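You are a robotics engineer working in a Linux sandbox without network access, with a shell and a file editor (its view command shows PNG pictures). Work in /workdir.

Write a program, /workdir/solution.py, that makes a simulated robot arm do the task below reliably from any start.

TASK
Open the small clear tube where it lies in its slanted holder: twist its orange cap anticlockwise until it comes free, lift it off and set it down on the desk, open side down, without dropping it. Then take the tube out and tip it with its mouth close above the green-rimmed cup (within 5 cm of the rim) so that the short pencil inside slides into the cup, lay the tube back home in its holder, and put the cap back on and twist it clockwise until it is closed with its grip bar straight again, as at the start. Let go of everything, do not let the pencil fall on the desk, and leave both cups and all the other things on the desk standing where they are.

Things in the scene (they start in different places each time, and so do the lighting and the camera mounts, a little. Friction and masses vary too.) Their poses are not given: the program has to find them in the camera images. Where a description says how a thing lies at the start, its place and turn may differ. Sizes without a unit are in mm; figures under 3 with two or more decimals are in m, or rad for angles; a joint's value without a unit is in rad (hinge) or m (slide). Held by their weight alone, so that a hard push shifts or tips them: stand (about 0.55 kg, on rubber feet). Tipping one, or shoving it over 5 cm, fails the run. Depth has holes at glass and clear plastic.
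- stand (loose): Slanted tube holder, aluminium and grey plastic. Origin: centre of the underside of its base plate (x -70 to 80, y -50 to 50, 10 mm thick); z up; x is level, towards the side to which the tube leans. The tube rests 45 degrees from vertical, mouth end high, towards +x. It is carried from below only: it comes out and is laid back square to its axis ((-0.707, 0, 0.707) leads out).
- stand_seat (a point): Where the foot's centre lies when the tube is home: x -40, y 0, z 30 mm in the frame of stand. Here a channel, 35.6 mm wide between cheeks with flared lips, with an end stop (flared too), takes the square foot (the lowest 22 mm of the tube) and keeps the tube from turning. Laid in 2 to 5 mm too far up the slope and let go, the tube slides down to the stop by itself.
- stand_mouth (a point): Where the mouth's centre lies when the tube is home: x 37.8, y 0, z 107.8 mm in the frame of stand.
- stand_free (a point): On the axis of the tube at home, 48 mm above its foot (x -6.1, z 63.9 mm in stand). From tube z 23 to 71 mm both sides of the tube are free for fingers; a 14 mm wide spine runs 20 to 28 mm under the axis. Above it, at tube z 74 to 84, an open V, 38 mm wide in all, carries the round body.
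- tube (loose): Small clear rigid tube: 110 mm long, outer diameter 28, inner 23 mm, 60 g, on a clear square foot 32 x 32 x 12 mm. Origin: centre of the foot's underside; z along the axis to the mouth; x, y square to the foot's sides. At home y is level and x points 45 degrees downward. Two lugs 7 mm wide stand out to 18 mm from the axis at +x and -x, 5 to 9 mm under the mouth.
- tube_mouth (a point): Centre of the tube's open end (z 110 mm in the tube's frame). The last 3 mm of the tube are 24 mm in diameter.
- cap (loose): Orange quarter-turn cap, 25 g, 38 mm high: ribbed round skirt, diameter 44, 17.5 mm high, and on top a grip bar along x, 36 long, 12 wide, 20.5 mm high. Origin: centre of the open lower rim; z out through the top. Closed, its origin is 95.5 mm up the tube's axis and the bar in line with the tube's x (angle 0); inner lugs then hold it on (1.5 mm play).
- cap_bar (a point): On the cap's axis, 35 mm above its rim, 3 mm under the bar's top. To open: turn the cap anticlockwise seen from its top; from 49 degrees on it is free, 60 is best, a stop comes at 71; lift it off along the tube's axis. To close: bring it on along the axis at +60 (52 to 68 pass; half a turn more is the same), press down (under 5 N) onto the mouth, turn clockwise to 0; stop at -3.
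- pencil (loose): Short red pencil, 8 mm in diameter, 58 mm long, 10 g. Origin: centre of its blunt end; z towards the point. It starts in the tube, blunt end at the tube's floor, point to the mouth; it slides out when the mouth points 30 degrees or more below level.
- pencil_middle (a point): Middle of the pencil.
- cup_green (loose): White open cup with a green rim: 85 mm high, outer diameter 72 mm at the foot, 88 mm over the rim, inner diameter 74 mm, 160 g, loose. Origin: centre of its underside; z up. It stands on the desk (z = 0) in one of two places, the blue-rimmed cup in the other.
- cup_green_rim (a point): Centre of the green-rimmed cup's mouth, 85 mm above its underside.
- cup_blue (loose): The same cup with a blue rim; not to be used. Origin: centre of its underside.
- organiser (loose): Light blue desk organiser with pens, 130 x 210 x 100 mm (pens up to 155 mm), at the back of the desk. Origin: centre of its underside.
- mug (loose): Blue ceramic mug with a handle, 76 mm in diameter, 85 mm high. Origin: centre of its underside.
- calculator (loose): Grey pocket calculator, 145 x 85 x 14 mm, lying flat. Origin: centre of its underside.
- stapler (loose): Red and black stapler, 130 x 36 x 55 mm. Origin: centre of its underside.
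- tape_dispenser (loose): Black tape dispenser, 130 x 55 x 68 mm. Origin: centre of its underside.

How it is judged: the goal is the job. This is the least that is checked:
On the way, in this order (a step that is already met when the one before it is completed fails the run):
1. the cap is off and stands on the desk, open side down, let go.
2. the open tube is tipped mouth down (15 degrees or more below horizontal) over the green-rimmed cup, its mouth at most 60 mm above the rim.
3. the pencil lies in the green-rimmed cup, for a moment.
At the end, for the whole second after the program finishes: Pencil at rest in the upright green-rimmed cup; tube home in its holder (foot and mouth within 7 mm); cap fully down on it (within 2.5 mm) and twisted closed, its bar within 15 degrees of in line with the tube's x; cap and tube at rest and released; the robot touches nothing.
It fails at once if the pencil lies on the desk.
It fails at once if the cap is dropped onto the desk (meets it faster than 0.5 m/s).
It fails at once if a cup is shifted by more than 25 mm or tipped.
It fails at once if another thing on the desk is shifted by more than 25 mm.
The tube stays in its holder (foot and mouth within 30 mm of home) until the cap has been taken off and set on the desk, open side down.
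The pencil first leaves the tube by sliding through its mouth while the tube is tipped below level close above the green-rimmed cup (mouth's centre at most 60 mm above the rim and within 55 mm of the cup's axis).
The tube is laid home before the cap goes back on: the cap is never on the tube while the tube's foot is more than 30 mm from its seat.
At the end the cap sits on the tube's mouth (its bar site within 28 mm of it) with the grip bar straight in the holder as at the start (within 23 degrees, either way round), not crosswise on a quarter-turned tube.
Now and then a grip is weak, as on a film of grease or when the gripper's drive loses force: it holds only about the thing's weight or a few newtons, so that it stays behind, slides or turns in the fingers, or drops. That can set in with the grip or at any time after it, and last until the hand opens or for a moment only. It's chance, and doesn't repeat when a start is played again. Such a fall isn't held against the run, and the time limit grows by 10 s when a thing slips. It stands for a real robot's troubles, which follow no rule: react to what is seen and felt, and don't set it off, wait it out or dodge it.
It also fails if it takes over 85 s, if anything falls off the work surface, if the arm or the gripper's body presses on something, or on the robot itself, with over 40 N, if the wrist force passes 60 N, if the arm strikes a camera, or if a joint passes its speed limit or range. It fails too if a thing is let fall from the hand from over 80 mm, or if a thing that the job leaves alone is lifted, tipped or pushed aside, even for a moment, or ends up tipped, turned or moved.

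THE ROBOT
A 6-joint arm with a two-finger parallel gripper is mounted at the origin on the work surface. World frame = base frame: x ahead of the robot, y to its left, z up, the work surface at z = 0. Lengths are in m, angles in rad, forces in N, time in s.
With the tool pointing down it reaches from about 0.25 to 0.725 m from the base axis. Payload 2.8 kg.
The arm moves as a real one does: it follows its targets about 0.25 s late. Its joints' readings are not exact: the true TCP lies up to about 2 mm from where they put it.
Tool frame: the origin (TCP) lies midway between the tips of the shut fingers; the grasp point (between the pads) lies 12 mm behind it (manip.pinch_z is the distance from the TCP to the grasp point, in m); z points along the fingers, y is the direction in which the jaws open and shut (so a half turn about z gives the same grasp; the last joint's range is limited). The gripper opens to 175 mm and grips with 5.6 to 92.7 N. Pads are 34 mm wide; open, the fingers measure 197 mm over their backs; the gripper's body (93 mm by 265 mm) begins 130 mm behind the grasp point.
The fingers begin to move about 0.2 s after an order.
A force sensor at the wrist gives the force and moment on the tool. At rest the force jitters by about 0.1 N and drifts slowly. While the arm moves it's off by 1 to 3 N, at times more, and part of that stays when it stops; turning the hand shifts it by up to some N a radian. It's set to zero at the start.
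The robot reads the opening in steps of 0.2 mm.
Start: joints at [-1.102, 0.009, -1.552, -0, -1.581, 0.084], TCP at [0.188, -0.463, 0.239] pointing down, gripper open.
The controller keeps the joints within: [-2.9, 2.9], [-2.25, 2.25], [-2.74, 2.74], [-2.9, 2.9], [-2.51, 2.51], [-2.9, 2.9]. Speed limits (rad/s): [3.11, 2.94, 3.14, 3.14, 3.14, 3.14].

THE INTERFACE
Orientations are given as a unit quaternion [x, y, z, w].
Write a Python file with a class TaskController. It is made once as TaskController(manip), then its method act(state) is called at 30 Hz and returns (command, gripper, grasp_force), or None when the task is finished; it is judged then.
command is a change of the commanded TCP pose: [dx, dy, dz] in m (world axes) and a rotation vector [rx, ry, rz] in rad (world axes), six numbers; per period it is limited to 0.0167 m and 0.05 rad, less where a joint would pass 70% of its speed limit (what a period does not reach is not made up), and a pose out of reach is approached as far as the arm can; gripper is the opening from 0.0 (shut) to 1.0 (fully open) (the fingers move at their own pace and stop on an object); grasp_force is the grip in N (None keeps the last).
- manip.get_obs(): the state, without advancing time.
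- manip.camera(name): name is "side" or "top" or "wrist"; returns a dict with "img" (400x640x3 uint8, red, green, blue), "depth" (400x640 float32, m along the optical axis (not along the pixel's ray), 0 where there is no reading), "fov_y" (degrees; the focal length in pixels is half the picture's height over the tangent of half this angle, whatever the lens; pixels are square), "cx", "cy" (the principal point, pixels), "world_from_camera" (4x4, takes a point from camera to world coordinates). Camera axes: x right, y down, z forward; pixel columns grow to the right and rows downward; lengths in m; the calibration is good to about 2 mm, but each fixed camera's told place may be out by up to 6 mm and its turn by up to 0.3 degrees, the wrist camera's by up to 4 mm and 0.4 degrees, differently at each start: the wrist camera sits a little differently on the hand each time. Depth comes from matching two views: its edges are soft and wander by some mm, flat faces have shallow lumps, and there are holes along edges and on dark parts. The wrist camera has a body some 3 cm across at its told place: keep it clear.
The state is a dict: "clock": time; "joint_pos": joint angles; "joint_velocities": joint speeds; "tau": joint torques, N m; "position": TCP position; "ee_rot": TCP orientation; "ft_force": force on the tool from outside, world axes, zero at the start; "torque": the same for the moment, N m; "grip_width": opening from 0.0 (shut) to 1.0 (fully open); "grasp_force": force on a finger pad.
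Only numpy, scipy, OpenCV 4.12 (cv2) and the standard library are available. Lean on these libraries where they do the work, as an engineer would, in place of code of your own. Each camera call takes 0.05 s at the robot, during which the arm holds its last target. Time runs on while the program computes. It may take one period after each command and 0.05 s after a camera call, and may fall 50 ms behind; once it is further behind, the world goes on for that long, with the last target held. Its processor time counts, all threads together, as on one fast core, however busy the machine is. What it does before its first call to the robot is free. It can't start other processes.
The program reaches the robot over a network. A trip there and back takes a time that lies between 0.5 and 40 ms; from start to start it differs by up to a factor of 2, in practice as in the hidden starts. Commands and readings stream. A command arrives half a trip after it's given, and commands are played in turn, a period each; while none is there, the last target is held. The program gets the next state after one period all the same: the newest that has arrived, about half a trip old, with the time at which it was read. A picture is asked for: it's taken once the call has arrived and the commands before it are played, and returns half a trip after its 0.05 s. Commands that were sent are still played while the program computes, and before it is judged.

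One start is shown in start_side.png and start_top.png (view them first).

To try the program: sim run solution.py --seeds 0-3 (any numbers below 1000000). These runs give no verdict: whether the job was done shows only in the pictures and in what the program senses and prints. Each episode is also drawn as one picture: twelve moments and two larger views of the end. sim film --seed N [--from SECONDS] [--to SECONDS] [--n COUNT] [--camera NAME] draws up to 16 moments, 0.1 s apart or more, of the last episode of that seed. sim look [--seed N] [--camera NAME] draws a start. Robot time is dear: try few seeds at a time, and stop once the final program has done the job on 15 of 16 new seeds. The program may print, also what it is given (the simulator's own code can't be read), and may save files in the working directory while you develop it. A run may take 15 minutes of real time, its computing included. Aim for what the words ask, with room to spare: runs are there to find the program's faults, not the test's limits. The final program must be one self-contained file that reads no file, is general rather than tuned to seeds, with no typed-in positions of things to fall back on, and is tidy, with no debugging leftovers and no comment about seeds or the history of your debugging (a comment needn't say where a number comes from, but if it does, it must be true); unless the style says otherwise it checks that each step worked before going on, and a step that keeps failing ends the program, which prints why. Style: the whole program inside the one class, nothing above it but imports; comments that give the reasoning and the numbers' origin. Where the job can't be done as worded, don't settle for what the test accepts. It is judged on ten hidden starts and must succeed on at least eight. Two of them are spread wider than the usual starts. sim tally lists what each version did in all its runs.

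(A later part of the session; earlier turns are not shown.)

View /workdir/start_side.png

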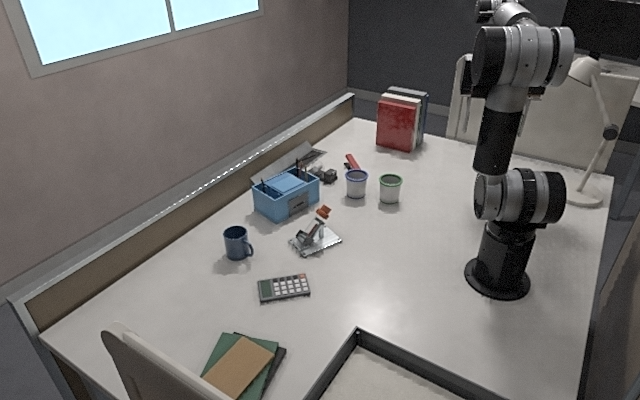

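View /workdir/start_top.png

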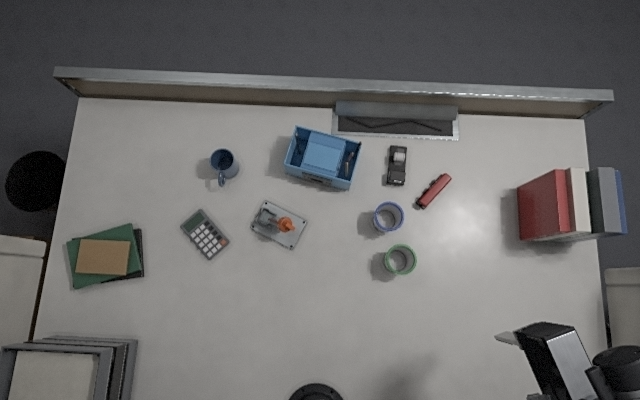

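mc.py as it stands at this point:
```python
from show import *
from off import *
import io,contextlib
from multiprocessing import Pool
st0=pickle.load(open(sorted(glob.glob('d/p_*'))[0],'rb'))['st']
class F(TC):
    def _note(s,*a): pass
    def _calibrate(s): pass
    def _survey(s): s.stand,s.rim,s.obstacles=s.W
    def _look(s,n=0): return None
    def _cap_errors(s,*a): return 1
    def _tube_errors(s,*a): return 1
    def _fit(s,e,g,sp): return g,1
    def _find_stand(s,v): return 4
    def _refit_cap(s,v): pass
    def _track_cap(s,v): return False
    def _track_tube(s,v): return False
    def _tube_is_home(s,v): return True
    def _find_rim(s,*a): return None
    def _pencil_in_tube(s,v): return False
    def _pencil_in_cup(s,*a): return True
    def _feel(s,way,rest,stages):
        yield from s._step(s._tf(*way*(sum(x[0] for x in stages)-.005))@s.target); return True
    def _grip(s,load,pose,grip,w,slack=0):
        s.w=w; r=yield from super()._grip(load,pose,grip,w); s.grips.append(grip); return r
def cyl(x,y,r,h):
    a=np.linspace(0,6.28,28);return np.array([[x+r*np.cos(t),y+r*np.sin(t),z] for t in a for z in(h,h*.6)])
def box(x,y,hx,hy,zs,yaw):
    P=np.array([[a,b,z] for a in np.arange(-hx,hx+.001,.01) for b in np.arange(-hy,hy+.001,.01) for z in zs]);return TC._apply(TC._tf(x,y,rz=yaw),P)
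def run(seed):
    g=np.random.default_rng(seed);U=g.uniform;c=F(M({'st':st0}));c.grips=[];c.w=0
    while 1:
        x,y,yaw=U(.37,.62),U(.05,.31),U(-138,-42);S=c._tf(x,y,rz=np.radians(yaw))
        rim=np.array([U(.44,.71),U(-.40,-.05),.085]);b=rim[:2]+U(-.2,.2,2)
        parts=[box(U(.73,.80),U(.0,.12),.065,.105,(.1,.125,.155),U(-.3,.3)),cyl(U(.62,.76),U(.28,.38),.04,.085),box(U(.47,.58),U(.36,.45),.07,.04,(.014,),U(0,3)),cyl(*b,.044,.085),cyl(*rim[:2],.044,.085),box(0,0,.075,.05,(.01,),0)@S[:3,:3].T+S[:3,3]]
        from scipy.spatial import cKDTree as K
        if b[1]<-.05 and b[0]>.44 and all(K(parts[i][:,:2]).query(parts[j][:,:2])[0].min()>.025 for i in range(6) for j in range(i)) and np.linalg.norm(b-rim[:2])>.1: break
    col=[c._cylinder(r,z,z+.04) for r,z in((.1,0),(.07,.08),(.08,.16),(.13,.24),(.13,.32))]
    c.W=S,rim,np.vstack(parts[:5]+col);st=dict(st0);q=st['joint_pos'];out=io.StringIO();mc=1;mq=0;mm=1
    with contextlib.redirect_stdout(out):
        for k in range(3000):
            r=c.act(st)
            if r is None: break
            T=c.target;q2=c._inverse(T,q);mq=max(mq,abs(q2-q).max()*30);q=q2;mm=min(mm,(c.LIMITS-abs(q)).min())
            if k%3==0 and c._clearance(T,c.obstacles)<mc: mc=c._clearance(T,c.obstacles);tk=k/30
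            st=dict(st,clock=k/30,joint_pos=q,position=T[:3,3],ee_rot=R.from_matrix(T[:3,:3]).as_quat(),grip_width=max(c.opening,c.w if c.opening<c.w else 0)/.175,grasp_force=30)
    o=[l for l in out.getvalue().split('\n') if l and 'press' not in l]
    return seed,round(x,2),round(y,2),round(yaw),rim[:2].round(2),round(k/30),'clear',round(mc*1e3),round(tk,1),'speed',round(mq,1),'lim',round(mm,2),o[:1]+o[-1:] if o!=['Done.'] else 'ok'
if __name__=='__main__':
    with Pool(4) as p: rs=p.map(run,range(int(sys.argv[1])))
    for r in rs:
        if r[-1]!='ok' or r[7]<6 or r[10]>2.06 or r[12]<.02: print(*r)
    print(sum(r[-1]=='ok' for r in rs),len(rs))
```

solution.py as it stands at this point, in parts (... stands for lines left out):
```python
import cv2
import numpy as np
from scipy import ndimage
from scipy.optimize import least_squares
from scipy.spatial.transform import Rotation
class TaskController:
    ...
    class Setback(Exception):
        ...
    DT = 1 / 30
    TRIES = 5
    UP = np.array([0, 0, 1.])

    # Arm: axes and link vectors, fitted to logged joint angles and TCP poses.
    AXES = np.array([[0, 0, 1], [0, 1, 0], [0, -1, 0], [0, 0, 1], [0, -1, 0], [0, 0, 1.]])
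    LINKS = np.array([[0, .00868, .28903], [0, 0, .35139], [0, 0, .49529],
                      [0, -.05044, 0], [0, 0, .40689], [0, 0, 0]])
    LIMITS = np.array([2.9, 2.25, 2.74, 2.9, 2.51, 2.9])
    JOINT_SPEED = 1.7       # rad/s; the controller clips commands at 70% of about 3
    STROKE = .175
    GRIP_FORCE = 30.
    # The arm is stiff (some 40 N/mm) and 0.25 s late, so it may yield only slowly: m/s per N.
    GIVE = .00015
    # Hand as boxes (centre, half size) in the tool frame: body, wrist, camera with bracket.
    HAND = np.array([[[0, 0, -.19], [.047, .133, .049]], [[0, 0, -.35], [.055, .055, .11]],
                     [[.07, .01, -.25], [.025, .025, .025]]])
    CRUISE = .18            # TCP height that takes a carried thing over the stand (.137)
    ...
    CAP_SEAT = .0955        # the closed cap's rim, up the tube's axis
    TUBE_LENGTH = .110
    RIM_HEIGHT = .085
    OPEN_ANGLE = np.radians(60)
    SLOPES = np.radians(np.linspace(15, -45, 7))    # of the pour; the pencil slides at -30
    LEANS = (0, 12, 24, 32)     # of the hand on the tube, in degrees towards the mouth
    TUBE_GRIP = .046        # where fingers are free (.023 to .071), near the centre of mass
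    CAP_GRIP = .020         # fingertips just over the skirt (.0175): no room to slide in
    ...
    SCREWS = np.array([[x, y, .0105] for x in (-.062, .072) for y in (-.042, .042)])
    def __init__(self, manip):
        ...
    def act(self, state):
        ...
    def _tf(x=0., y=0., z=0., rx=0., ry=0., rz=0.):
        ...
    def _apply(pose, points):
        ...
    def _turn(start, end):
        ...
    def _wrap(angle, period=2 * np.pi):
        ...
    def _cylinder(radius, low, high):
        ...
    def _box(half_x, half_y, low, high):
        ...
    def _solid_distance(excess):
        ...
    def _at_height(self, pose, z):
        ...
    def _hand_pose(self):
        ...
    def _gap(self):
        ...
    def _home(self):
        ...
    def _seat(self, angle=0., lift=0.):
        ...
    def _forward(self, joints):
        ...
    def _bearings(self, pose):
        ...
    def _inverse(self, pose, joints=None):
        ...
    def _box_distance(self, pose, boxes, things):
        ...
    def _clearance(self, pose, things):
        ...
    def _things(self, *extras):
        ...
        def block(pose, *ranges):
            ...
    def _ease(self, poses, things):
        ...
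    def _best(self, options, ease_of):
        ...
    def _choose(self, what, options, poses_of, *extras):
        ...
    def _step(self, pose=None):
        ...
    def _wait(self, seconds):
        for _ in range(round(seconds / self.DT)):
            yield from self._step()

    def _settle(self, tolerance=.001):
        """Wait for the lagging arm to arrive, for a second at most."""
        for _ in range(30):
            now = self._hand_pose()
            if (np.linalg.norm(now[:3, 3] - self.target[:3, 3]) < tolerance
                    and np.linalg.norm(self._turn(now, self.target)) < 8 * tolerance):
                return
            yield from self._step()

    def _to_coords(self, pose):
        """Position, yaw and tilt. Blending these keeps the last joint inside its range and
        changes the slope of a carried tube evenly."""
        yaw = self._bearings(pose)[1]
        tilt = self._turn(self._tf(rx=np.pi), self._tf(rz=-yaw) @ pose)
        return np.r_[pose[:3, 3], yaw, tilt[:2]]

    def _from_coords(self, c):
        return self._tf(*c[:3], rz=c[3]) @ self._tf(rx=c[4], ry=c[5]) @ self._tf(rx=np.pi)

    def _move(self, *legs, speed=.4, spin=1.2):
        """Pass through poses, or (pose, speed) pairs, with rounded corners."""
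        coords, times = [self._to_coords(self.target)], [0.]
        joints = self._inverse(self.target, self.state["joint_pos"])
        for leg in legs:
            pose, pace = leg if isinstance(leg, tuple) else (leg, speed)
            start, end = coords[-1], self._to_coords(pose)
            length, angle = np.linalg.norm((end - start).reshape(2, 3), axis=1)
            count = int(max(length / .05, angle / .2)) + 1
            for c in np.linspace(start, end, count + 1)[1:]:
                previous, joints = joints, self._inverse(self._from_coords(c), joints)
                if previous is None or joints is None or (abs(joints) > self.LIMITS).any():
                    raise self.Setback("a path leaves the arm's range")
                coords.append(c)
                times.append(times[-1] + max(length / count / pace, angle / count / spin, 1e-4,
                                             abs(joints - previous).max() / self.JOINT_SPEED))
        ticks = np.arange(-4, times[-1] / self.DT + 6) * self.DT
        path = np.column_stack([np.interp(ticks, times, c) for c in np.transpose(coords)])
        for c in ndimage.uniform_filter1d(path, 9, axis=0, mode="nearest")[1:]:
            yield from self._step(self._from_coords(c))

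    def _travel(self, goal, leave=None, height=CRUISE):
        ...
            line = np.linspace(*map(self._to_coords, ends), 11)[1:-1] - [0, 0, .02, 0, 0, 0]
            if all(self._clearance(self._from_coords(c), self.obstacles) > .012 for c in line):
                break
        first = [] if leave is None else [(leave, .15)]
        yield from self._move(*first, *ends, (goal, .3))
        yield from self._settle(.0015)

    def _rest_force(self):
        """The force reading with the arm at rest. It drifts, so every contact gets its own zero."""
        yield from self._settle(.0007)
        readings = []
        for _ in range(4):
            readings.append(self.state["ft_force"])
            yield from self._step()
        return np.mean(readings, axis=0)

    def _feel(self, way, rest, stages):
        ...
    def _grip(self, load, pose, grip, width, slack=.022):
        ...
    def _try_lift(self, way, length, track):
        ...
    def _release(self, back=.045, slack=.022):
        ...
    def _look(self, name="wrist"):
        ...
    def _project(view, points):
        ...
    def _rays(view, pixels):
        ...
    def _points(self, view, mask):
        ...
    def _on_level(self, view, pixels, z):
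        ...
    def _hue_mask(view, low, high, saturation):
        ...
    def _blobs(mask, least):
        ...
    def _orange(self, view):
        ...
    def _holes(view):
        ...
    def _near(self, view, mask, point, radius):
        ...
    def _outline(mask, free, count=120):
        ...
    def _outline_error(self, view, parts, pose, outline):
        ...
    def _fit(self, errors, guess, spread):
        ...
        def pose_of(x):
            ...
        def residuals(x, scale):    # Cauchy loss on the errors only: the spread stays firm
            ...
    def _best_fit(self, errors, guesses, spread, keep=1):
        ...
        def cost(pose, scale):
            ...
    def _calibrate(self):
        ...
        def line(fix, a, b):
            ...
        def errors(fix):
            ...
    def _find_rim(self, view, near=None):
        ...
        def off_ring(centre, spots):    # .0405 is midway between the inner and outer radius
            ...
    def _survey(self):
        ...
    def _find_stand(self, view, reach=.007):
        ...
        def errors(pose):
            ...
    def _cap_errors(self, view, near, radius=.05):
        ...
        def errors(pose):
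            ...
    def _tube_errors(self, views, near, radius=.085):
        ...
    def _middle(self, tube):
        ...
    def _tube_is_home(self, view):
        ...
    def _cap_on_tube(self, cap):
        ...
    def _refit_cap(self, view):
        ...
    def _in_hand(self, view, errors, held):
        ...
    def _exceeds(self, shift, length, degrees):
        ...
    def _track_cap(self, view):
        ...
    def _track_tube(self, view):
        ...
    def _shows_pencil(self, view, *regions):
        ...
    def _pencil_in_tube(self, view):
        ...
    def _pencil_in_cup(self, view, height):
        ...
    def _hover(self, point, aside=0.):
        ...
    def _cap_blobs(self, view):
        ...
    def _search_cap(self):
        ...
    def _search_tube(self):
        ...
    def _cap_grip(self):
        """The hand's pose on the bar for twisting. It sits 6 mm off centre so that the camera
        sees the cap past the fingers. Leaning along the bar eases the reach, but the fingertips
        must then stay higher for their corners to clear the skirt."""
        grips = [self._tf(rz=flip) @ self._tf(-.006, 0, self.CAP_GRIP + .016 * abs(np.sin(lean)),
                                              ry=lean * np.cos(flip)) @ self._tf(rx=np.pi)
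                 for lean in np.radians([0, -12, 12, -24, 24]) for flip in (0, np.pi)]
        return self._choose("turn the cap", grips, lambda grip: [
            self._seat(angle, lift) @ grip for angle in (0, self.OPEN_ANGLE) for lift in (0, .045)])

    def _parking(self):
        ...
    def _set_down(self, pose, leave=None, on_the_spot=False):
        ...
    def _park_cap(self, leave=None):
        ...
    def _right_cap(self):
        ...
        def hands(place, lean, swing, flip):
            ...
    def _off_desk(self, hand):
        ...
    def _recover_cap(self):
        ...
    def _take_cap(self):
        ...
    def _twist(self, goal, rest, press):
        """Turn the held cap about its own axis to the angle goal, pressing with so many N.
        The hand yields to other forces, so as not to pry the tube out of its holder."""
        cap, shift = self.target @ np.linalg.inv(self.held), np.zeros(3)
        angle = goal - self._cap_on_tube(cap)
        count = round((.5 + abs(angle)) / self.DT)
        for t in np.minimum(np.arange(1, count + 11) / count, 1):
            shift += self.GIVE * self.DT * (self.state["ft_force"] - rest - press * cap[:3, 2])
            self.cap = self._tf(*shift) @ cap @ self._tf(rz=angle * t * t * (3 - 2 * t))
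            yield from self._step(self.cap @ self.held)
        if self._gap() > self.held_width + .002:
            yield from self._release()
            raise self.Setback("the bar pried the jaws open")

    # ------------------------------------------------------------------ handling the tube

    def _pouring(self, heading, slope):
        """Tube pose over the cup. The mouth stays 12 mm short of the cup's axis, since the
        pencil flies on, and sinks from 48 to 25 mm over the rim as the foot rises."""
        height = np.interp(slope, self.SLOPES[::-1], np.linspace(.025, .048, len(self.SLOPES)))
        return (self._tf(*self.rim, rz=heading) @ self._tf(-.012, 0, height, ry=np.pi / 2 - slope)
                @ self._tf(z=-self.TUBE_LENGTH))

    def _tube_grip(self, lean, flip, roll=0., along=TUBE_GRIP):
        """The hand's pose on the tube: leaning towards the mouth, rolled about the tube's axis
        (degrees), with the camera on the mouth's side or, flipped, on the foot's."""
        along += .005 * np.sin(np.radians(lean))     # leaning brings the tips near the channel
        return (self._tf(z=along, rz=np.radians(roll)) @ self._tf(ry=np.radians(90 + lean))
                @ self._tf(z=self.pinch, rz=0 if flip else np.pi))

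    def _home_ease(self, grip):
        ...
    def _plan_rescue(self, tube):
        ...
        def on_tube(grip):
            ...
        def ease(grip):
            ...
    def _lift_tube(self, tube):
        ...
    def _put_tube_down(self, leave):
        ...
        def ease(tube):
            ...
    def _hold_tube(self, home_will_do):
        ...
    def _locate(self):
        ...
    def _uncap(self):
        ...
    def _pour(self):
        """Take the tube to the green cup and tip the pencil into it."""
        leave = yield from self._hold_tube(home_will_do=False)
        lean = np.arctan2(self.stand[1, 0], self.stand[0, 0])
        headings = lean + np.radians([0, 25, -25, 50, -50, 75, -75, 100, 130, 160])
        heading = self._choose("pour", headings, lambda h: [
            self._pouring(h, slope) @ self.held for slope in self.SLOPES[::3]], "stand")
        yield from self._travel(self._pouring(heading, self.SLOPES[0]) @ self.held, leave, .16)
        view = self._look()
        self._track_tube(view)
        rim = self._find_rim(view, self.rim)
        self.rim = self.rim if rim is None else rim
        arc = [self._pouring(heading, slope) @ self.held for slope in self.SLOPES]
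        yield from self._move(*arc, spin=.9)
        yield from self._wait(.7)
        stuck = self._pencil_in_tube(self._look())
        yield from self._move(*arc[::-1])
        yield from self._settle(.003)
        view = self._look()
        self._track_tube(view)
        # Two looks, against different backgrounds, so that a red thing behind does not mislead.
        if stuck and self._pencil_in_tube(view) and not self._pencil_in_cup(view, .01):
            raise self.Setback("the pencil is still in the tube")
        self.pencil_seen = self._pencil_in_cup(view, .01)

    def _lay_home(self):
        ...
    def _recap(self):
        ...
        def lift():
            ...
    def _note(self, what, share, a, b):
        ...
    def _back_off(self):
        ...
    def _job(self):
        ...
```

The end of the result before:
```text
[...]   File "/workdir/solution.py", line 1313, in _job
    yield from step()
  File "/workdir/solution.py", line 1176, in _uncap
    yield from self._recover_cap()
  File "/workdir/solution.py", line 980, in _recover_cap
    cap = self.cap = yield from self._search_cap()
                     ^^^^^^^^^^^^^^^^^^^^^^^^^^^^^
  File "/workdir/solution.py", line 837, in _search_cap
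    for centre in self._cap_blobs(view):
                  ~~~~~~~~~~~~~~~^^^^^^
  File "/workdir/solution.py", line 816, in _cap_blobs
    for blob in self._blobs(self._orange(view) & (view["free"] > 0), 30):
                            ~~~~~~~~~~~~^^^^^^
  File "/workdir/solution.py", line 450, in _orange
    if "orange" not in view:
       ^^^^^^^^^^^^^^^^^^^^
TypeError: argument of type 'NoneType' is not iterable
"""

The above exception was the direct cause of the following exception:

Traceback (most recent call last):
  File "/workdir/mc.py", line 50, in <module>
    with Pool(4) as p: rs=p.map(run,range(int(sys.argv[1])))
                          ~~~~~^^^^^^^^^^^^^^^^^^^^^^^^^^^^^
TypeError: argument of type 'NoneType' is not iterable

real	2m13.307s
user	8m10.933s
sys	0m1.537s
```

```bash
cd /workdir; sed -i 's/^class F(TC):/class F(TC):\n    TRIES=1/' mc.py; time OMP_NUM_THREADS=1 python3 mc.py 160; sed -n 445,800p solution.py
```

```text
35 0.45 0.17 -48 [ 0.7  -0.37] 14 clear 30 0.0 speed 1.8 lim 0.56 ['13.9 s, pouring: no room to pour', 'Stopped: pouring failed 1 times.']
55 0.43 0.16 -136 [ 0.57 -0.26] 36 clear 8 7.5 speed 2.3 lim 0.1 ok
56 0.59 0.15 -86 [ 0.7  -0.37] 14 clear 27 4.0 speed 1.7 lim 0.59 ['13.9 s, pouring: no room to pour', 'Stopped: pouring failed 1 times.']
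93 0.39 0.21 -100 [ 0.68 -0.4 ] 14 clear 23 7.9 speed 1.8 lim 0.2 ["14.1 s, pouring: a path leaves the arm's range", 'Stopped: pouring failed 1 times.']
95 0.38 0.3 -135 [ 0.53 -0.15] 33 clear 22 17.5 speed 2.2 lim 0.11 ok
97 0.54 0.16 -88 [ 0.7  -0.34] 14 clear 28 4.0 speed 1.8 lim 0.49 ["13.9 s, pouring: a path leaves the arm's range", 'Stopped: pouring failed 1 times.']
116 0.6 0.16 -114 [ 0.64 -0.2 ] 14 clear 29 4.0 speed 1.8 lim 0.38 ["14.3 s, pouring: a path leaves the arm's range", 'Stopped: pouring failed 1 times.']
118 0.37 0.12 -79 [ 0.7  -0.29] 14 clear 15 10.5 speed 1.8 lim 0.26 ['13.8 s, pouring: no room to pour', 'Stopped: pouring failed 1 times.']
131 0.39 0.29 -129 [ 0.56 -0.27] 34 clear 22 21.2 speed 2.4 lim 0.06 ok
135 0.51 0.12 -52 [ 0.71 -0.32] 14 clear 27 3.8 speed 1.8 lim 0.49 ['13.9 s, pouring: no room to pour', 'Stopped: pouring failed 1 times.']
142 0.44 0.27 -131 [ 0.49 -0.19] 35 clear 21 17.9 speed 2.3 lim 0.13 ok
150 0.41 0.23 -122 [ 0.57 -0.22] 35 clear 22 17.9 speed 2.1 lim 0.15 ok
151 0.42 0.14 -136 [ 0.58 -0.31] 2 clear 30 0.0 speed 1.6 lim 0.6 ['1.9 s, opening the tube: no room to turn the cap', 'Stopped: opening the tube failed 1 times.']
152 160
        return [labels == i + 1 for i in np.argsort(-areas) if areas[i] >= least]

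    def _orange(self, view):
        """The cap's pixels. Hue finds its core; the edge is put where red minus blue has
        fallen half way, which does not depend on how bright the background is."""
        if "orange" not in view:
            chroma = cv2.GaussianBlur(np.float32(view["img"][..., 0]) - view["img"][..., 2],
                                      (3, 3), .6)
            chroma -= np.median(chroma[::8, ::8])
            core = self._hue_mask(view, 4, 19, 40) & (chroma > 12)
            level = cv2.dilate(chroma * core, np.ones((5, 5), np.uint8))
            view["orange"] = (level > 0) & (chroma > level / 2)
        return view["orange"]

    @staticmethod
    def _holes(view):
        """Clear plastic gives no depth; the opening removes the thin holes along edges."""
        return cv2.morphologyEx(np.uint8(view["depth"] == 0), cv2.MORPH_OPEN,
                                np.ones((3, 3), np.uint8)) > 0

    def _near(self, view, mask, point, radius):
        """The part of a mask that lies within radius of a point, as the camera sees it."""
        reach = radius * view["focal"] / np.linalg.norm(point - view["pose"][:3, 3])
        disc = np.zeros(mask.shape, np.uint8)
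        cv2.circle(disc, tuple(int(c) for c in self._project(view, point)), int(reach), 1, -1)
        return mask & (disc & view["free"] > 0)

    @staticmethod
    def _outline(mask, free, count=120):
        """Outline pixels, without those where something else covers the shape."""
        contours = cv2.findContours(np.uint8(mask), cv2.RETR_EXTERNAL, cv2.CHAIN_APPROX_NONE)[0]
        points = np.vstack([np.zeros((0, 2), int)] + [c[:, 0] for c in contours if len(c) > 15])
        free = cv2.erode(free, np.ones((5, 5), np.uint8), borderValue=0)
        points = points[free[points[:, 1], points[:, 0]] > 0]
        return points[::len(points) // count + 1].astype(float)

    def _outline_error(self, view, parts, pose, outline):
        """Signed distance in pixels of outline points from the silhouette of convex parts."""
        distances = []
        for part in parts:
            flat = np.float32(self._project(view, self._apply(pose, part)))
            hull = cv2.convexHull(flat)[:, 0].astype(float)
            along = np.diff(hull, axis=0, append=hull[:1])
            normals = along[:, ::-1] * [1, -1] / (np.hypot(*along.T)[:, None] + 1e-9)
            distances.append((outline @ normals.T - (hull * normals).sum(1)).max(1))
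        return np.min(distances, axis=0) + .5   # outline pixels lie half a pixel inside

    def _fit(self, errors, guess, spread):
        """Robust fit of a pose. spread: how far it may be from the guess along and about the
        guess's own axes, 0 for not at all. Returns the pose and the share of errors under 1.5."""
        spread = np.array(spread, float)
        free = spread > 0

        def pose_of(x):
            change = np.zeros(6)
            change[free] = (x - 1) * spread[free]
            return guess @ self._tf(*change)

        def residuals(x, scale):    # Cauchy loss on the errors only: the spread stays firm
            error = errors(pose_of(x))
            return np.r_[np.sign(error) * scale * np.sqrt(np.log1p((error / scale) ** 2)),
                         2 * (x - 1)]

        x = np.ones(free.sum())     # counted from 1, since the solver's steps are relative
        for scale in (4., 1.):      # a wide catch first, then outliers are let go
            x = least_squares(residuals, x, args=(scale,), diff_step=2e-3, ftol=2e-3, max_nfev=10).x
        return pose_of(x), np.mean(abs(errors(pose_of(x))) < 1.5)

    def _best_fit(self, errors, guesses, spread, keep=1):
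        """Refine the most promising guesses and take the best result."""
        def cost(pose, scale):
            return np.log1p((errors(pose) / scale) ** 2).sum()

        fits = []
        for guess in sorted(guesses, key=lambda pose: cost(pose, 3))[:keep]:
            fits.append(self._fit(errors, guess, spread))
            if fits[-1][1] > .98:
                break
        return min(fits, key=lambda fit: cost(fit[0], 1))

    # ------------------------------------------------------------------ finding things

    def _calibrate(self):
        """Fit the wrist camera's mount to the edges of the open hand, which are dark against
        the desk. This makes the camera most exact right where the fingers are."""
        view = self._look()
        hand = self._hand_pose()
        self.mount = np.linalg.inv(hand) @ view["world_from_camera"]
        grey = np.float32(view["img"]).mean(2)
        # Ends in the tool frame, measured in wrist pictures, and the search range in pixels:
        # the body's near edge, then each pad's tip and far edge.
        edges = [([.0215, -.03, -.1415], [.0215, .03, -.1415], [0, 0, 1], 25)]
        for y in (-self._gap() / 2, self._gap() / 2):
            edges += [([-.011, y, -.002], [.011, y, -.002], [0, 0, 1], 10),
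                      ([-.015, y, -.006], [-.015, y, -.036], [-1, 0, 0], 10)]

        def line(fix, a, b):
            ends = self._project({**view, "pose": self.mount @ fix}, np.array([a, b]))
            along = ends[1] - ends[0]
            return ends, np.array([along[1], -along[0]]) / np.hypot(*along)

        found = []
        for a, b, outward, reach in edges:
            ends, normal = line(np.eye(4), a, b)
            out = line(np.eye(4), a, a + np.multiply(outward, .001))[0]
            normal *= np.sign(normal @ (out[1] - out[0]))
            across = np.arange(-reach, reach, .1)[:, None] * normal
            spots = np.linspace(*ends, 14)[:, None] + across
            profiles = ndimage.map_coordinates(grey, [spots[..., 1], spots[..., 0]], order=1)
            steps = ndimage.gaussian_filter1d(profiles, 7, axis=1, order=1).argmax(1)
            found.append(spots[np.arange(14), steps])

        def errors(fix):
            lines = [line(fix, a, b) for a, b, _, _ in edges]
            return 4 * np.concatenate([(p - e[0]) @ n for p, (e, n) in zip(found, lines)])

        fix, share = self._fit(errors, np.eye(4), [.004] * 3 + [.007] * 3)
        if share < .6:
            raise self.Setback("the finger pads do not show clearly in the wrist camera")
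        self.mount_fix = fix

    def _find_rim(self, view, near=None):
        """Centre of the green rim: green pixels, taken to the rim's height, must form a ring."""
        red, green, blue = cv2.split(cv2.GaussianBlur(np.float32(view["img"]), (3, 3), .6))
        tint = green - np.maximum(red, blue)
        tint -= np.median(tint[::8, ::8])
        tinted = (tint > 3) & (view["free"] > 0)
        tint, pixels = tint[tinted], self.pixels[tinted]
        flat = self._on_level(view, pixels, self.RIM_HEIGHT - .002)[:, :2]

        def off_ring(centre, spots):    # .0405 is midway between the inner and outer radius
            return (np.linalg.norm(spots - centre, axis=-1) - .0405) / .004

        if near is None:    # depth tells the rim from flat green things
            z = view["pose"][2, 3] + self._rays(view, pixels)[:, 2] * view["depth"][tinted]
            likely = (z > .055) & (z < .11)
        else:
            likely = abs(off_ring(near[:2], flat)) < 4
        if likely.sum() < 30:
            return None
        # Glare washes colours out, so the threshold is half of what the rim itself shows.
        strong = tint > np.sort(tint[likely])[-20] / 2
        if near is None:    # the centre is found by voting
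            spots = flat[likely & strong]
            grid = np.mgrid[-.06:.061:.005, -.06:.061:.005].reshape(2, -1).T + np.median(spots, 0)
            near = grid[(abs(off_ring(grid[:, None], spots)) < 1.5).sum(1).argmax()]
        flat = flat[strong & (abs(off_ring(near[:2], flat)) < 4)]
        if len(np.unique(np.arctan2(*(flat - near[:2]).T) // (np.pi / 8))) < 9:
            return None     # no more than half of a ring
        centre = least_squares(off_ring, near[:2], args=(flat,), loss="cauchy", x_scale=.01).x
        return np.r_[centre, self.RIM_HEIGHT]

    def _survey(self):
        """From the top camera: the stand roughly, the green cup, and all that is in the way."""
        view = self._look("top")
        cloud = self._points(view, self.pixels.sum(2) % 3 == 0)
        desk = np.median(cloud[(abs(cloud[:, 2]) < .025) & (abs(cloud[:, 1]) < .4), 2])
        cloud[:, 2] -= desk     # the top camera's height is off by several mm

        # The cap is the orange blob at the right height with the tube's depth hole beside it.
        holes, options = self._holes(view), []
        for blob in self._blobs(self._orange(view), 40):
            points = self._points(view, blob)
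            if len(points) and abs(np.median(points[:, 2]) - desk - .115) < .025:
                cap = self._on_level(view, self.pixels[blob].mean(0), .108)
                for hole in self._blobs(self._near(view, holes, cap, .11), 40)[:1]:
                    tube = self._on_level(view, self.pixels[hole].mean(0), .058)
                    options.append((blob.sum(), cap, cap - tube))
        if not options:
            raise self.Setback("the capped tube is not to be seen")
        _, cap, lean = max(options, key=lambda option: option[0])
        # The middle of the closed cap is 38 mm along the stand's x.
        self.stand = self._tf(*cap[:2], rz=np.arctan2(lean[1], lean[0])) @ self._tf(-.038)
        self.rim = self._find_rim(view)
        if self.rim is None:
            raise self.Setback("the green rim is not to be seen")

        on_stand = (abs(self._apply(np.linalg.inv(self.stand), cloud)[:, :2] - [.005, 0])
                    < [.085, .06]).all(1)
        # Under .22 m and off the base: that leaves out the arm in its start pose.
        things = cloud[(cloud[:, 2] > .011) & (cloud[:, 2] < .22) & ~on_stand
                       & (np.hypot(cloud[:, 0], cloud[:, 1]) > .16) & (abs(cloud[:, 1]) < .6)]
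        # Pens are too thin for the depth picture: the whole organiser counts as tall as they.
        blue = self._blobs(self._hue_mask(view, 92, 110, 60), 600)[:1]
        pens = [self._points(view, blob)[::2] * [1, 1, 0] + [0, 0, z]
                for blob in blue for z in (.125, .155)]
        column = [self._cylinder(r, z, z + .04) for r, z in
                  ((.1, 0), (.07, .08), (.08, .16), (.13, .24), (.13, .32))]
        cells = np.round(np.vstack([things, *pens, *column]) / .01).astype(int)
        self.obstacles = np.unique(cells, axis=0) * .01

    def _find_stand(self, view, reach=.007):
        """Correct the stand's pose by the screws that show. Returns how many did."""
        grey = cv2.GaussianBlur(np.float32(view["img"]).mean(2), (0, 0), .8)
        closed = cv2.morphologyEx(grey, cv2.MORPH_CLOSE, np.ones((11, 11), np.uint8))
        # A screw is darker than its surroundings on every side; edges and shadows are not.
        ring = np.zeros((15, 15), np.uint8)
        cv2.circle(ring, (7, 7), 6, 1)
        spot = (cv2.erode(grey, ring) - grey) / (closed + 1)
        seen, found = [], []
        for screw in self.SCREWS:
            score = spot * self._near(view, spot > .12, self._apply(self.stand, screw), reach)
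            if score.any():
                row, column = np.unravel_index(score.argmax(), score.shape)
                patch = np.s_[max(row - 5, 0):row + 6, max(column - 5, 0):column + 6]
                weight = np.maximum((closed - grey)[patch] - .4 * (closed - grey)[row, column], 0)
                seen.append(screw)
                found.append(np.average(self.pixels[patch], (0, 1), weight))
        if len(seen) < 2:
            return 0

        def errors(pose):
            return 2 * (self._project(view, self._apply(pose, seen)) - found).ravel()

        # Height is left a little free: it takes up the arm's own error in this posture.
        pose, share = self._fit(errors, self.stand, [.02, .02, .002, 0, 0, .2])
        if share < .75:
            return 0
        self.stand = pose
        return len(seen)

    def _cap_errors(self, view, near, radius=.05):
        """Misfit of a cap pose to the orange outline and to the depth inside it."""
        blobs = self._blobs(self._near(view, self._orange(view), near, radius), 120)
        if not blobs:
            raise self.Setback("the cap is not where it should be")
        mask = blobs[0]
        # Deep shade makes false edges, between the jaws above all: only the outermost count.
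        hull = cv2.convexHull(cv2.findNonZero(np.uint8(mask)))
        rim = cv2.polylines(np.zeros(mask.shape, np.uint8), [hull], True, 1, 4)
        open_view = cv2.morphologyEx(view["free"], cv2.MORPH_OPEN, np.ones((1, 27), np.uint8))
        outline = self._outline(mask, open_view)
        outline = outline[rim[tuple(np.int32(outline).T[::-1])] > 0]
        points = self._points(view, ndimage.binary_erosion(mask, iterations=3))
        points = points[::len(points) // 150 + 1]
        if len(outline) < 20 or len(points) < 10:
            raise self.Setback("too little of the cap shows")

        def errors(pose):
            p = self._apply(np.linalg.inv(pose), points)
            radial = np.hypot(p[:, 0], p[:, 1])
            skirt = self._solid_distance(np.c_[radial - .0214, abs(p[:, 2] - .00875) - .00875])
            hollow = np.maximum(radial - .017, p[:, 2] - .0145)
            bar = self._solid_distance(abs(p - [0, 0, .02775]) - [.018, .006, .01025])
            depth = np.minimum(np.maximum(skirt, -hollow), bar)
            return np.r_[self._outline_error(view, self.cap_parts, pose, outline), depth / .002]
        return errors

    def _tube_errors(self, views, near, radius=.085):
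        """Misfit of a tube pose to the hole that it leaves in the depth pictures."""
        outlines = []
        for view in views:
            blobs = self._blobs(self._near(view, self._holes(view), near, radius), 300)
            # Other clear things leave holes too: take the one nearest to the expected place.
            centre = self._project(view, near)
            blobs.sort(key=lambda blob: np.linalg.norm(self.pixels[blob] - centre, axis=1).min())
            uncovered = view["free"] & ~self._orange(view)
            outlines.append(self._outline(blobs[0], uncovered, 200) if blobs else [])
        if min(map(len, outlines)) < 30:
            raise self.Setback("the tube is not where it should be")
        return lambda pose: np.concatenate([self._outline_error(v, self.tube_parts, pose, o)
                                            for v, o in zip(views, outlines)])

    def _middle(self, tube):
        return self._apply(tube, [0, 0, self.TUBE_LENGTH / 2])

    def _tube_is_home(self, view):
        """Whether the tube's outline is that of a tube at home, foot and mouth within 4 mm."""
        self._find_stand(view)
        home = self._home()
        try:
            errors = self._tube_errors([view], self._middle(home))
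        except self.Setback:
            return False
        # Distance from the camera shows only in the outline's size, so it is held tighter.
        tube, share = self._fit(errors, home, [.0005, .008, .008, .1, .01, 0])
        ends = [[0, 0, 0], [0, 0, self.TUBE_LENGTH]]
        off = (self._apply(tube, ends) - self._apply(home, ends)) @ home[:3, 1:3]
        self._note("home", share, home, tube)
        return share > .8 and np.linalg.norm(off, axis=1).max() < .004

    def _cap_on_tube(self, cap):
        """The angle by which the cap is open, or None if it is not on the tube at home."""
        local = np.linalg.inv(self._seat()) @ cap
        if np.hypot(*local[:2, 3]) > .007 or abs(local[2, 3]) > .016 or local[2, 2] < .93:
            return None
        # The bar looks the same half a turn on; the stops are at -3 and 71 degrees.
        return self._wrap(np.arctan2(local[1, 0], local[0, 0]) - .6, np.pi) + .6

    def _refit_cap(self, view):
        """Measure again a cap that stands upright or sits on the tube, at about self.cap."""
        errors = self._cap_errors(view, self._apply(self.cap, [0, 0, .015]))
        turns = [self.cap @ self._tf(rz=turn) for turn in np.radians(np.arange(-80, 91, 10))]
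        cap, share = self._best_fit(errors, turns, [.01, .01, .005, 0, 0, .4])
        self._note("cap", share, self.cap, cap)
        if share < .8:
            raise self.Setback("the cap does not sit as it should")
        self.cap = cap

    def _in_hand(self, view, errors, held):
        """How the hand has shifted on the thing since it held it at held.
        Flat jaws let a thing slide along the pads and swivel between them."""
        back = np.linalg.inv(held)
        guesses = [view["hand"] @ self._tf(z=slide - self.pinch, ry=swivel) @ self._tf(z=self.pinch)
                   for swivel in np.radians([0, -20, 20, -45, 45]) for slide in (0, .01)]
        pose, share = self._best_fit(lambda hand: errors(hand @ back), guesses,
                                     [.015, .0007, .008, 0, .2, 0])
        self._note("held", share, pose, view["hand"])
        if share < .75:
            raise self.Setback("the thing in the fingers does not look as it should")
        return np.linalg.inv(pose) @ view["hand"]

    def _exceeds(self, shift, length, degrees):
        return (np.linalg.norm(shift[:3, 3]) > length
                or np.linalg.norm(self._turn(np.eye(4), shift)) > np.radians(degrees))

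    def _track_cap(self, view):
        """Returns whether the cap has moved in the fingers. They hide most of it, so the pose
        that it was gripped in is trusted unless the picture clearly differs."""
        try:
            shift = self._in_hand(view, self._cap_errors(view, view["hand"][:3, 3]), self.held)
        except self.Setback:
            return False    # too dark to tell; the jaws' gap says that it is still there
        slipped = self._exceeds(shift, .003, 9)
        if slipped:
            self.held = self.held @ shift
        return slipped

    def _track_tube(self, view):
        """Measure the tube in the fingers again. Returns whether it has slipped."""
        seen = self.held @ self.sight_bias
        errors = self._tube_errors([view], self._middle(view["hand"] @ np.linalg.inv(seen)))
        shift = self._in_hand(view, errors, seen)
        self.held = seen @ shift @ np.linalg.inv(self.sight_bias)
        return self._exceeds(shift, .005, 7)

    def _shows_pencil(self, view, *regions):
        """Whether 40 square mm of red show inside the outlines of all these sets of world
        points. The test is mild, since the tube's wall and the cup's shade pale the colour."""
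        red, green, blue = cv2.split(cv2.GaussianBlur(np.float32(view["img"]), (0, 0), 1))
        tint = red - green
        mask = view["free"] & (tint > np.median(tint[::8, ::8]) + 4) & (tint > 1.5 * (green - blue))
        for corners in regions:
            hull = cv2.convexHull(np.int32(self._project(view, corners)))
            mask &= cv2.fillConvexPoly(np.zeros_like(mask), hull, 1)
        pixel = np.linalg.norm(regions[0].mean(0) - view["pose"][:3, 3]) / view["focal"]
        print("  red", round(mask.sum() * pixel ** 2 * 1e6))
        return mask.sum() * pixel ** 2 > 40e-6

    def _pencil_in_tube(self, view):
        tube = view["hand"] @ np.linalg.inv(self.held)
        return self._shows_pencil(view, self._apply(tube, self._cylinder(.011, .012, .11)))

    def _pencil_in_cup(self, view, height):
        """Red seen through the cup's mouth, up to this height inside it."""
        return self._shows_pencil(view, self._cylinder(.03, .004, height) + self.rim * [1, 1, 0],

real	2m11.062s
user	8m27.826s
sys	0m1.311s
```

```bash
cd /workdir; python3 - <<'E'
exec(open('ed.py').read())
between("    def _move(","    def _rest_force(",'''    def _path(self, legs, speed, spin=1.2):
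        """Poses, a period apart, through the legs (poses, or pairs of pose and speed) with
        rounded corners; None if the arm cannot follow them."""
        coords, times = [self._to_coords(self.target)], [0.]
        joints = self._inverse(self.target, self.state["joint_pos"])
        for leg in legs:
            pose, pace = leg if isinstance(leg, tuple) else (leg, speed)
            start, end = coords[-1], self._to_coords(pose)
            length, angle = np.linalg.norm((end - start).reshape(2, 3), axis=1)
            count = int(max(length / .04, angle / .12)) + 1
            for c in np.linspace(start, end, count + 1)[1:]:
                previous, joints = joints, self._inverse(self._from_coords(c), joints)
                if previous is None or joints is None or (abs(joints) > self.LIMITS).any():
                    return None
                coords.append(c)
                times.append(times[-1] + max(length / count / pace, angle / count / spin, 1e-4,
                                             abs(joints - previous).max() / self.JOINT_SPEED))
        ticks = np.arange(-4, times[-1] / self.DT + 6) * self.DT
        path = np.column_stack([np.interp(ticks, times, c) for c in np.transpose(coords)])
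        path = ndimage.uniform_filter1d(path, 9, axis=0, mode="nearest")
        return [self._from_coords(c) for c in path[1:]]

    def _follow(self, path):
        if path is None:
            raise self.Setback("a path leaves the arm's range")
        for pose in path:
            yield from self._step(pose)

    def _move(self, *legs, speed=.4, spin=1.2):
        yield from self._follow(self._path(legs, speed, spin))

    def _travel(self, goal, leave=None, height=CRUISE):
        """Go by the pose leave, up, across at a height that clears the desk's things, and down."""
        if leave is None and np.linalg.norm(goal[:3, 3] - self.target[:3, 3]) < .03:
            path = self._path([goal], .15)
        else:
            first = [] if leave is None else [(leave, .15)]
            paths = (self._path([*first, *route, (goal, .3)], .4)
                     for route in self._routes(self.target if leave is None else leave, goal, height))
            path = next((path for path in paths if path is not None), None)
        yield from self._follow(path)
        yield from self._settle(.0015)

    def _routes(self, start, goal, height):
        """Ways across that clear the things, lowest first: straight, or bent through the middle
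        of the arm's reach. The roomy ones come before those that only just clear."""
        for room in (.012, -.015):
            for z in height + np.arange(0, .13, .03):
                a, b = (self._to_coords(self._at_height(p, max(z, p[2, 3]))) for p in (start, goal))
                straight, bent = (a + b) / 2, (a + b) / 2
                bent[:2] *= .48 / np.hypot(*bent[:2])
                for middle in (straight, bent):
                    line = np.r_[np.linspace(a, middle, 6)[1:], np.linspace(middle, b, 6)[1:-1]]
                    # Tested 20 mm lower: a carried cap hangs so far under the fingertips.
                    if all(self._clearance(self._from_coords(c), self.obstacles) > room
                           for c in line - [0, 0, .02, 0, 0, 0]):
                        yield [self._from_coords(c) for c in (a, middle, b)]

''')
rep("for room in (.012, -.015):","for room in (.012, 0.):")
rep('''                return
            yield from self._step()

    def _to_coords''','''                return
            yield from self._step()
        # Far off with nothing in the way: the controller clipped a command, and does not make up.
        if (self._exceeds(np.linalg.inv(now) @ self.target, .003, 1)
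                and np.linalg.norm(self.state["ft_force"]) < 6):
            goal, self.target = self.target, now
            yield from self._move(goal, speed=.05)
            yield from self._wait(.4)

    def _to_coords''')
rep("JOINT_SPEED = 1.7 ","JOINT_SPEED = 1.6 ")
rep("np.radians([0, -12, 12, -24, 24])","np.radians([0, -12, 12, -24, 24, -34])")
between("    def _pouring(","    def _tube_grip(",'''    def _pouring(self, heading, roll):
        """Hand poses through the pour. The mouth stays 12 mm short of the cup's axis, since the
        pencil flies on, and sinks from 48 to 25 mm over the rim as the foot rises."""
        return [self._tf(*self.rim, rz=heading) @ self._tf(-.012, 0, height, ry=np.pi / 2 - slope)
                @ self._tf(z=-self.TUBE_LENGTH, rz=roll) @ self.held
                for slope, height in zip(self.SLOPES, np.linspace(.048, .025, len(self.SLOPES)))]

''')
between('''        headings = lean + np''',"        view = self._look()\n        self._track_tube(view)\n        rim",'''        # Any heading pours; rolling the tube about its axis lends reach for a distant cup.
        ways = [(lean + turn, roll) for roll in (0, .4, -.4)
                for turn in np.radians([0, 25, -25, 50, -50, 75, -75, 100, 130, 160])]
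        way = self._choose("pour", ways, lambda way: self._pouring(*way)[::2], "stand")
        yield from self._travel(self._pouring(*way)[0], leave, .16)
''')
rep("arc = [self._pouring(heading, slope) @ self.held for slope in self.SLOPES]","arc = self._pouring(*way)")
rep('''        count = round((.5 + abs(angle)) / self.DT)
''','''        # Near the base other joints than the last swing far too; the ramp peaks at 1.5 times
        # its mean speed.
        joints = self._inverse(cap @ self._tf(rz=angle) @ self.held, self.state["joint_pos"])
        if joints is None:
            raise self.Setback("the twist leaves the arm's range")
        count = round((.5 + abs(joints - self.state["joint_pos"]).max()) / self.DT)
''')
rep('''        # Near the base other joints than the last swing far too; the ramp peaks at 1.5 times
        # its mean speed.
''','''        # A second for each radian of the joint that turns most: near the base, not the last.
''')
save()
E
sed -i 's/mq=max(mq,abs(q2-q).max()\*30);/tq=k\/30 if abs(q2-q).max()*30>mq else tq;mq=max(mq,abs(q2-q).max()*30);/; s/mc=1;mq=0/tq=0;mc=1;mq=0/; s/.lim.,round(mm,2)/round(tq,1),round(mm,2)/' mc.py; time OMP_NUM_THREADS=1 python3 mc.py 240
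```

```text
55 0.43 0.16 -136 [ 0.57 -0.26] 35 clear 17 33.6 speed 2.3 32.4 0.1 ok
131 0.39 0.29 -129 [ 0.56 -0.27] 33 clear 22 20.8 speed 2.1 30.4 0.18 ok
142 0.44 0.27 -131 [ 0.49 -0.19] 32 clear 21 16.9 speed 2.1 29.1 0.2 ok
151 0.42 0.14 -136 [ 0.58 -0.31] 33 clear 9 30.0 speed 2.5 30.6 0.01 ok
225 0.52 0.16 -42 [ 0.5  -0.17] 32 clear 22 15.9 speed 2.3 28.7 0.37 ok
229 0.37 0.25 -127 [ 0.53 -0.29] 32 clear 20 8.6 speed 2.4 29.9 0.05 ok
233 0.39 0.2 -127 [ 0.56 -0.35] 35 clear 8 5.3 speed 2.3 32.3 0.09 ok
234 0.5 0.06 -49 [ 0.58 -0.13] 31 clear 22 15.4 speed 2.1 28.0 0.32 ok
240 240

real	3m37.008s
user	14m2.452s
sys	0m1.651s
```

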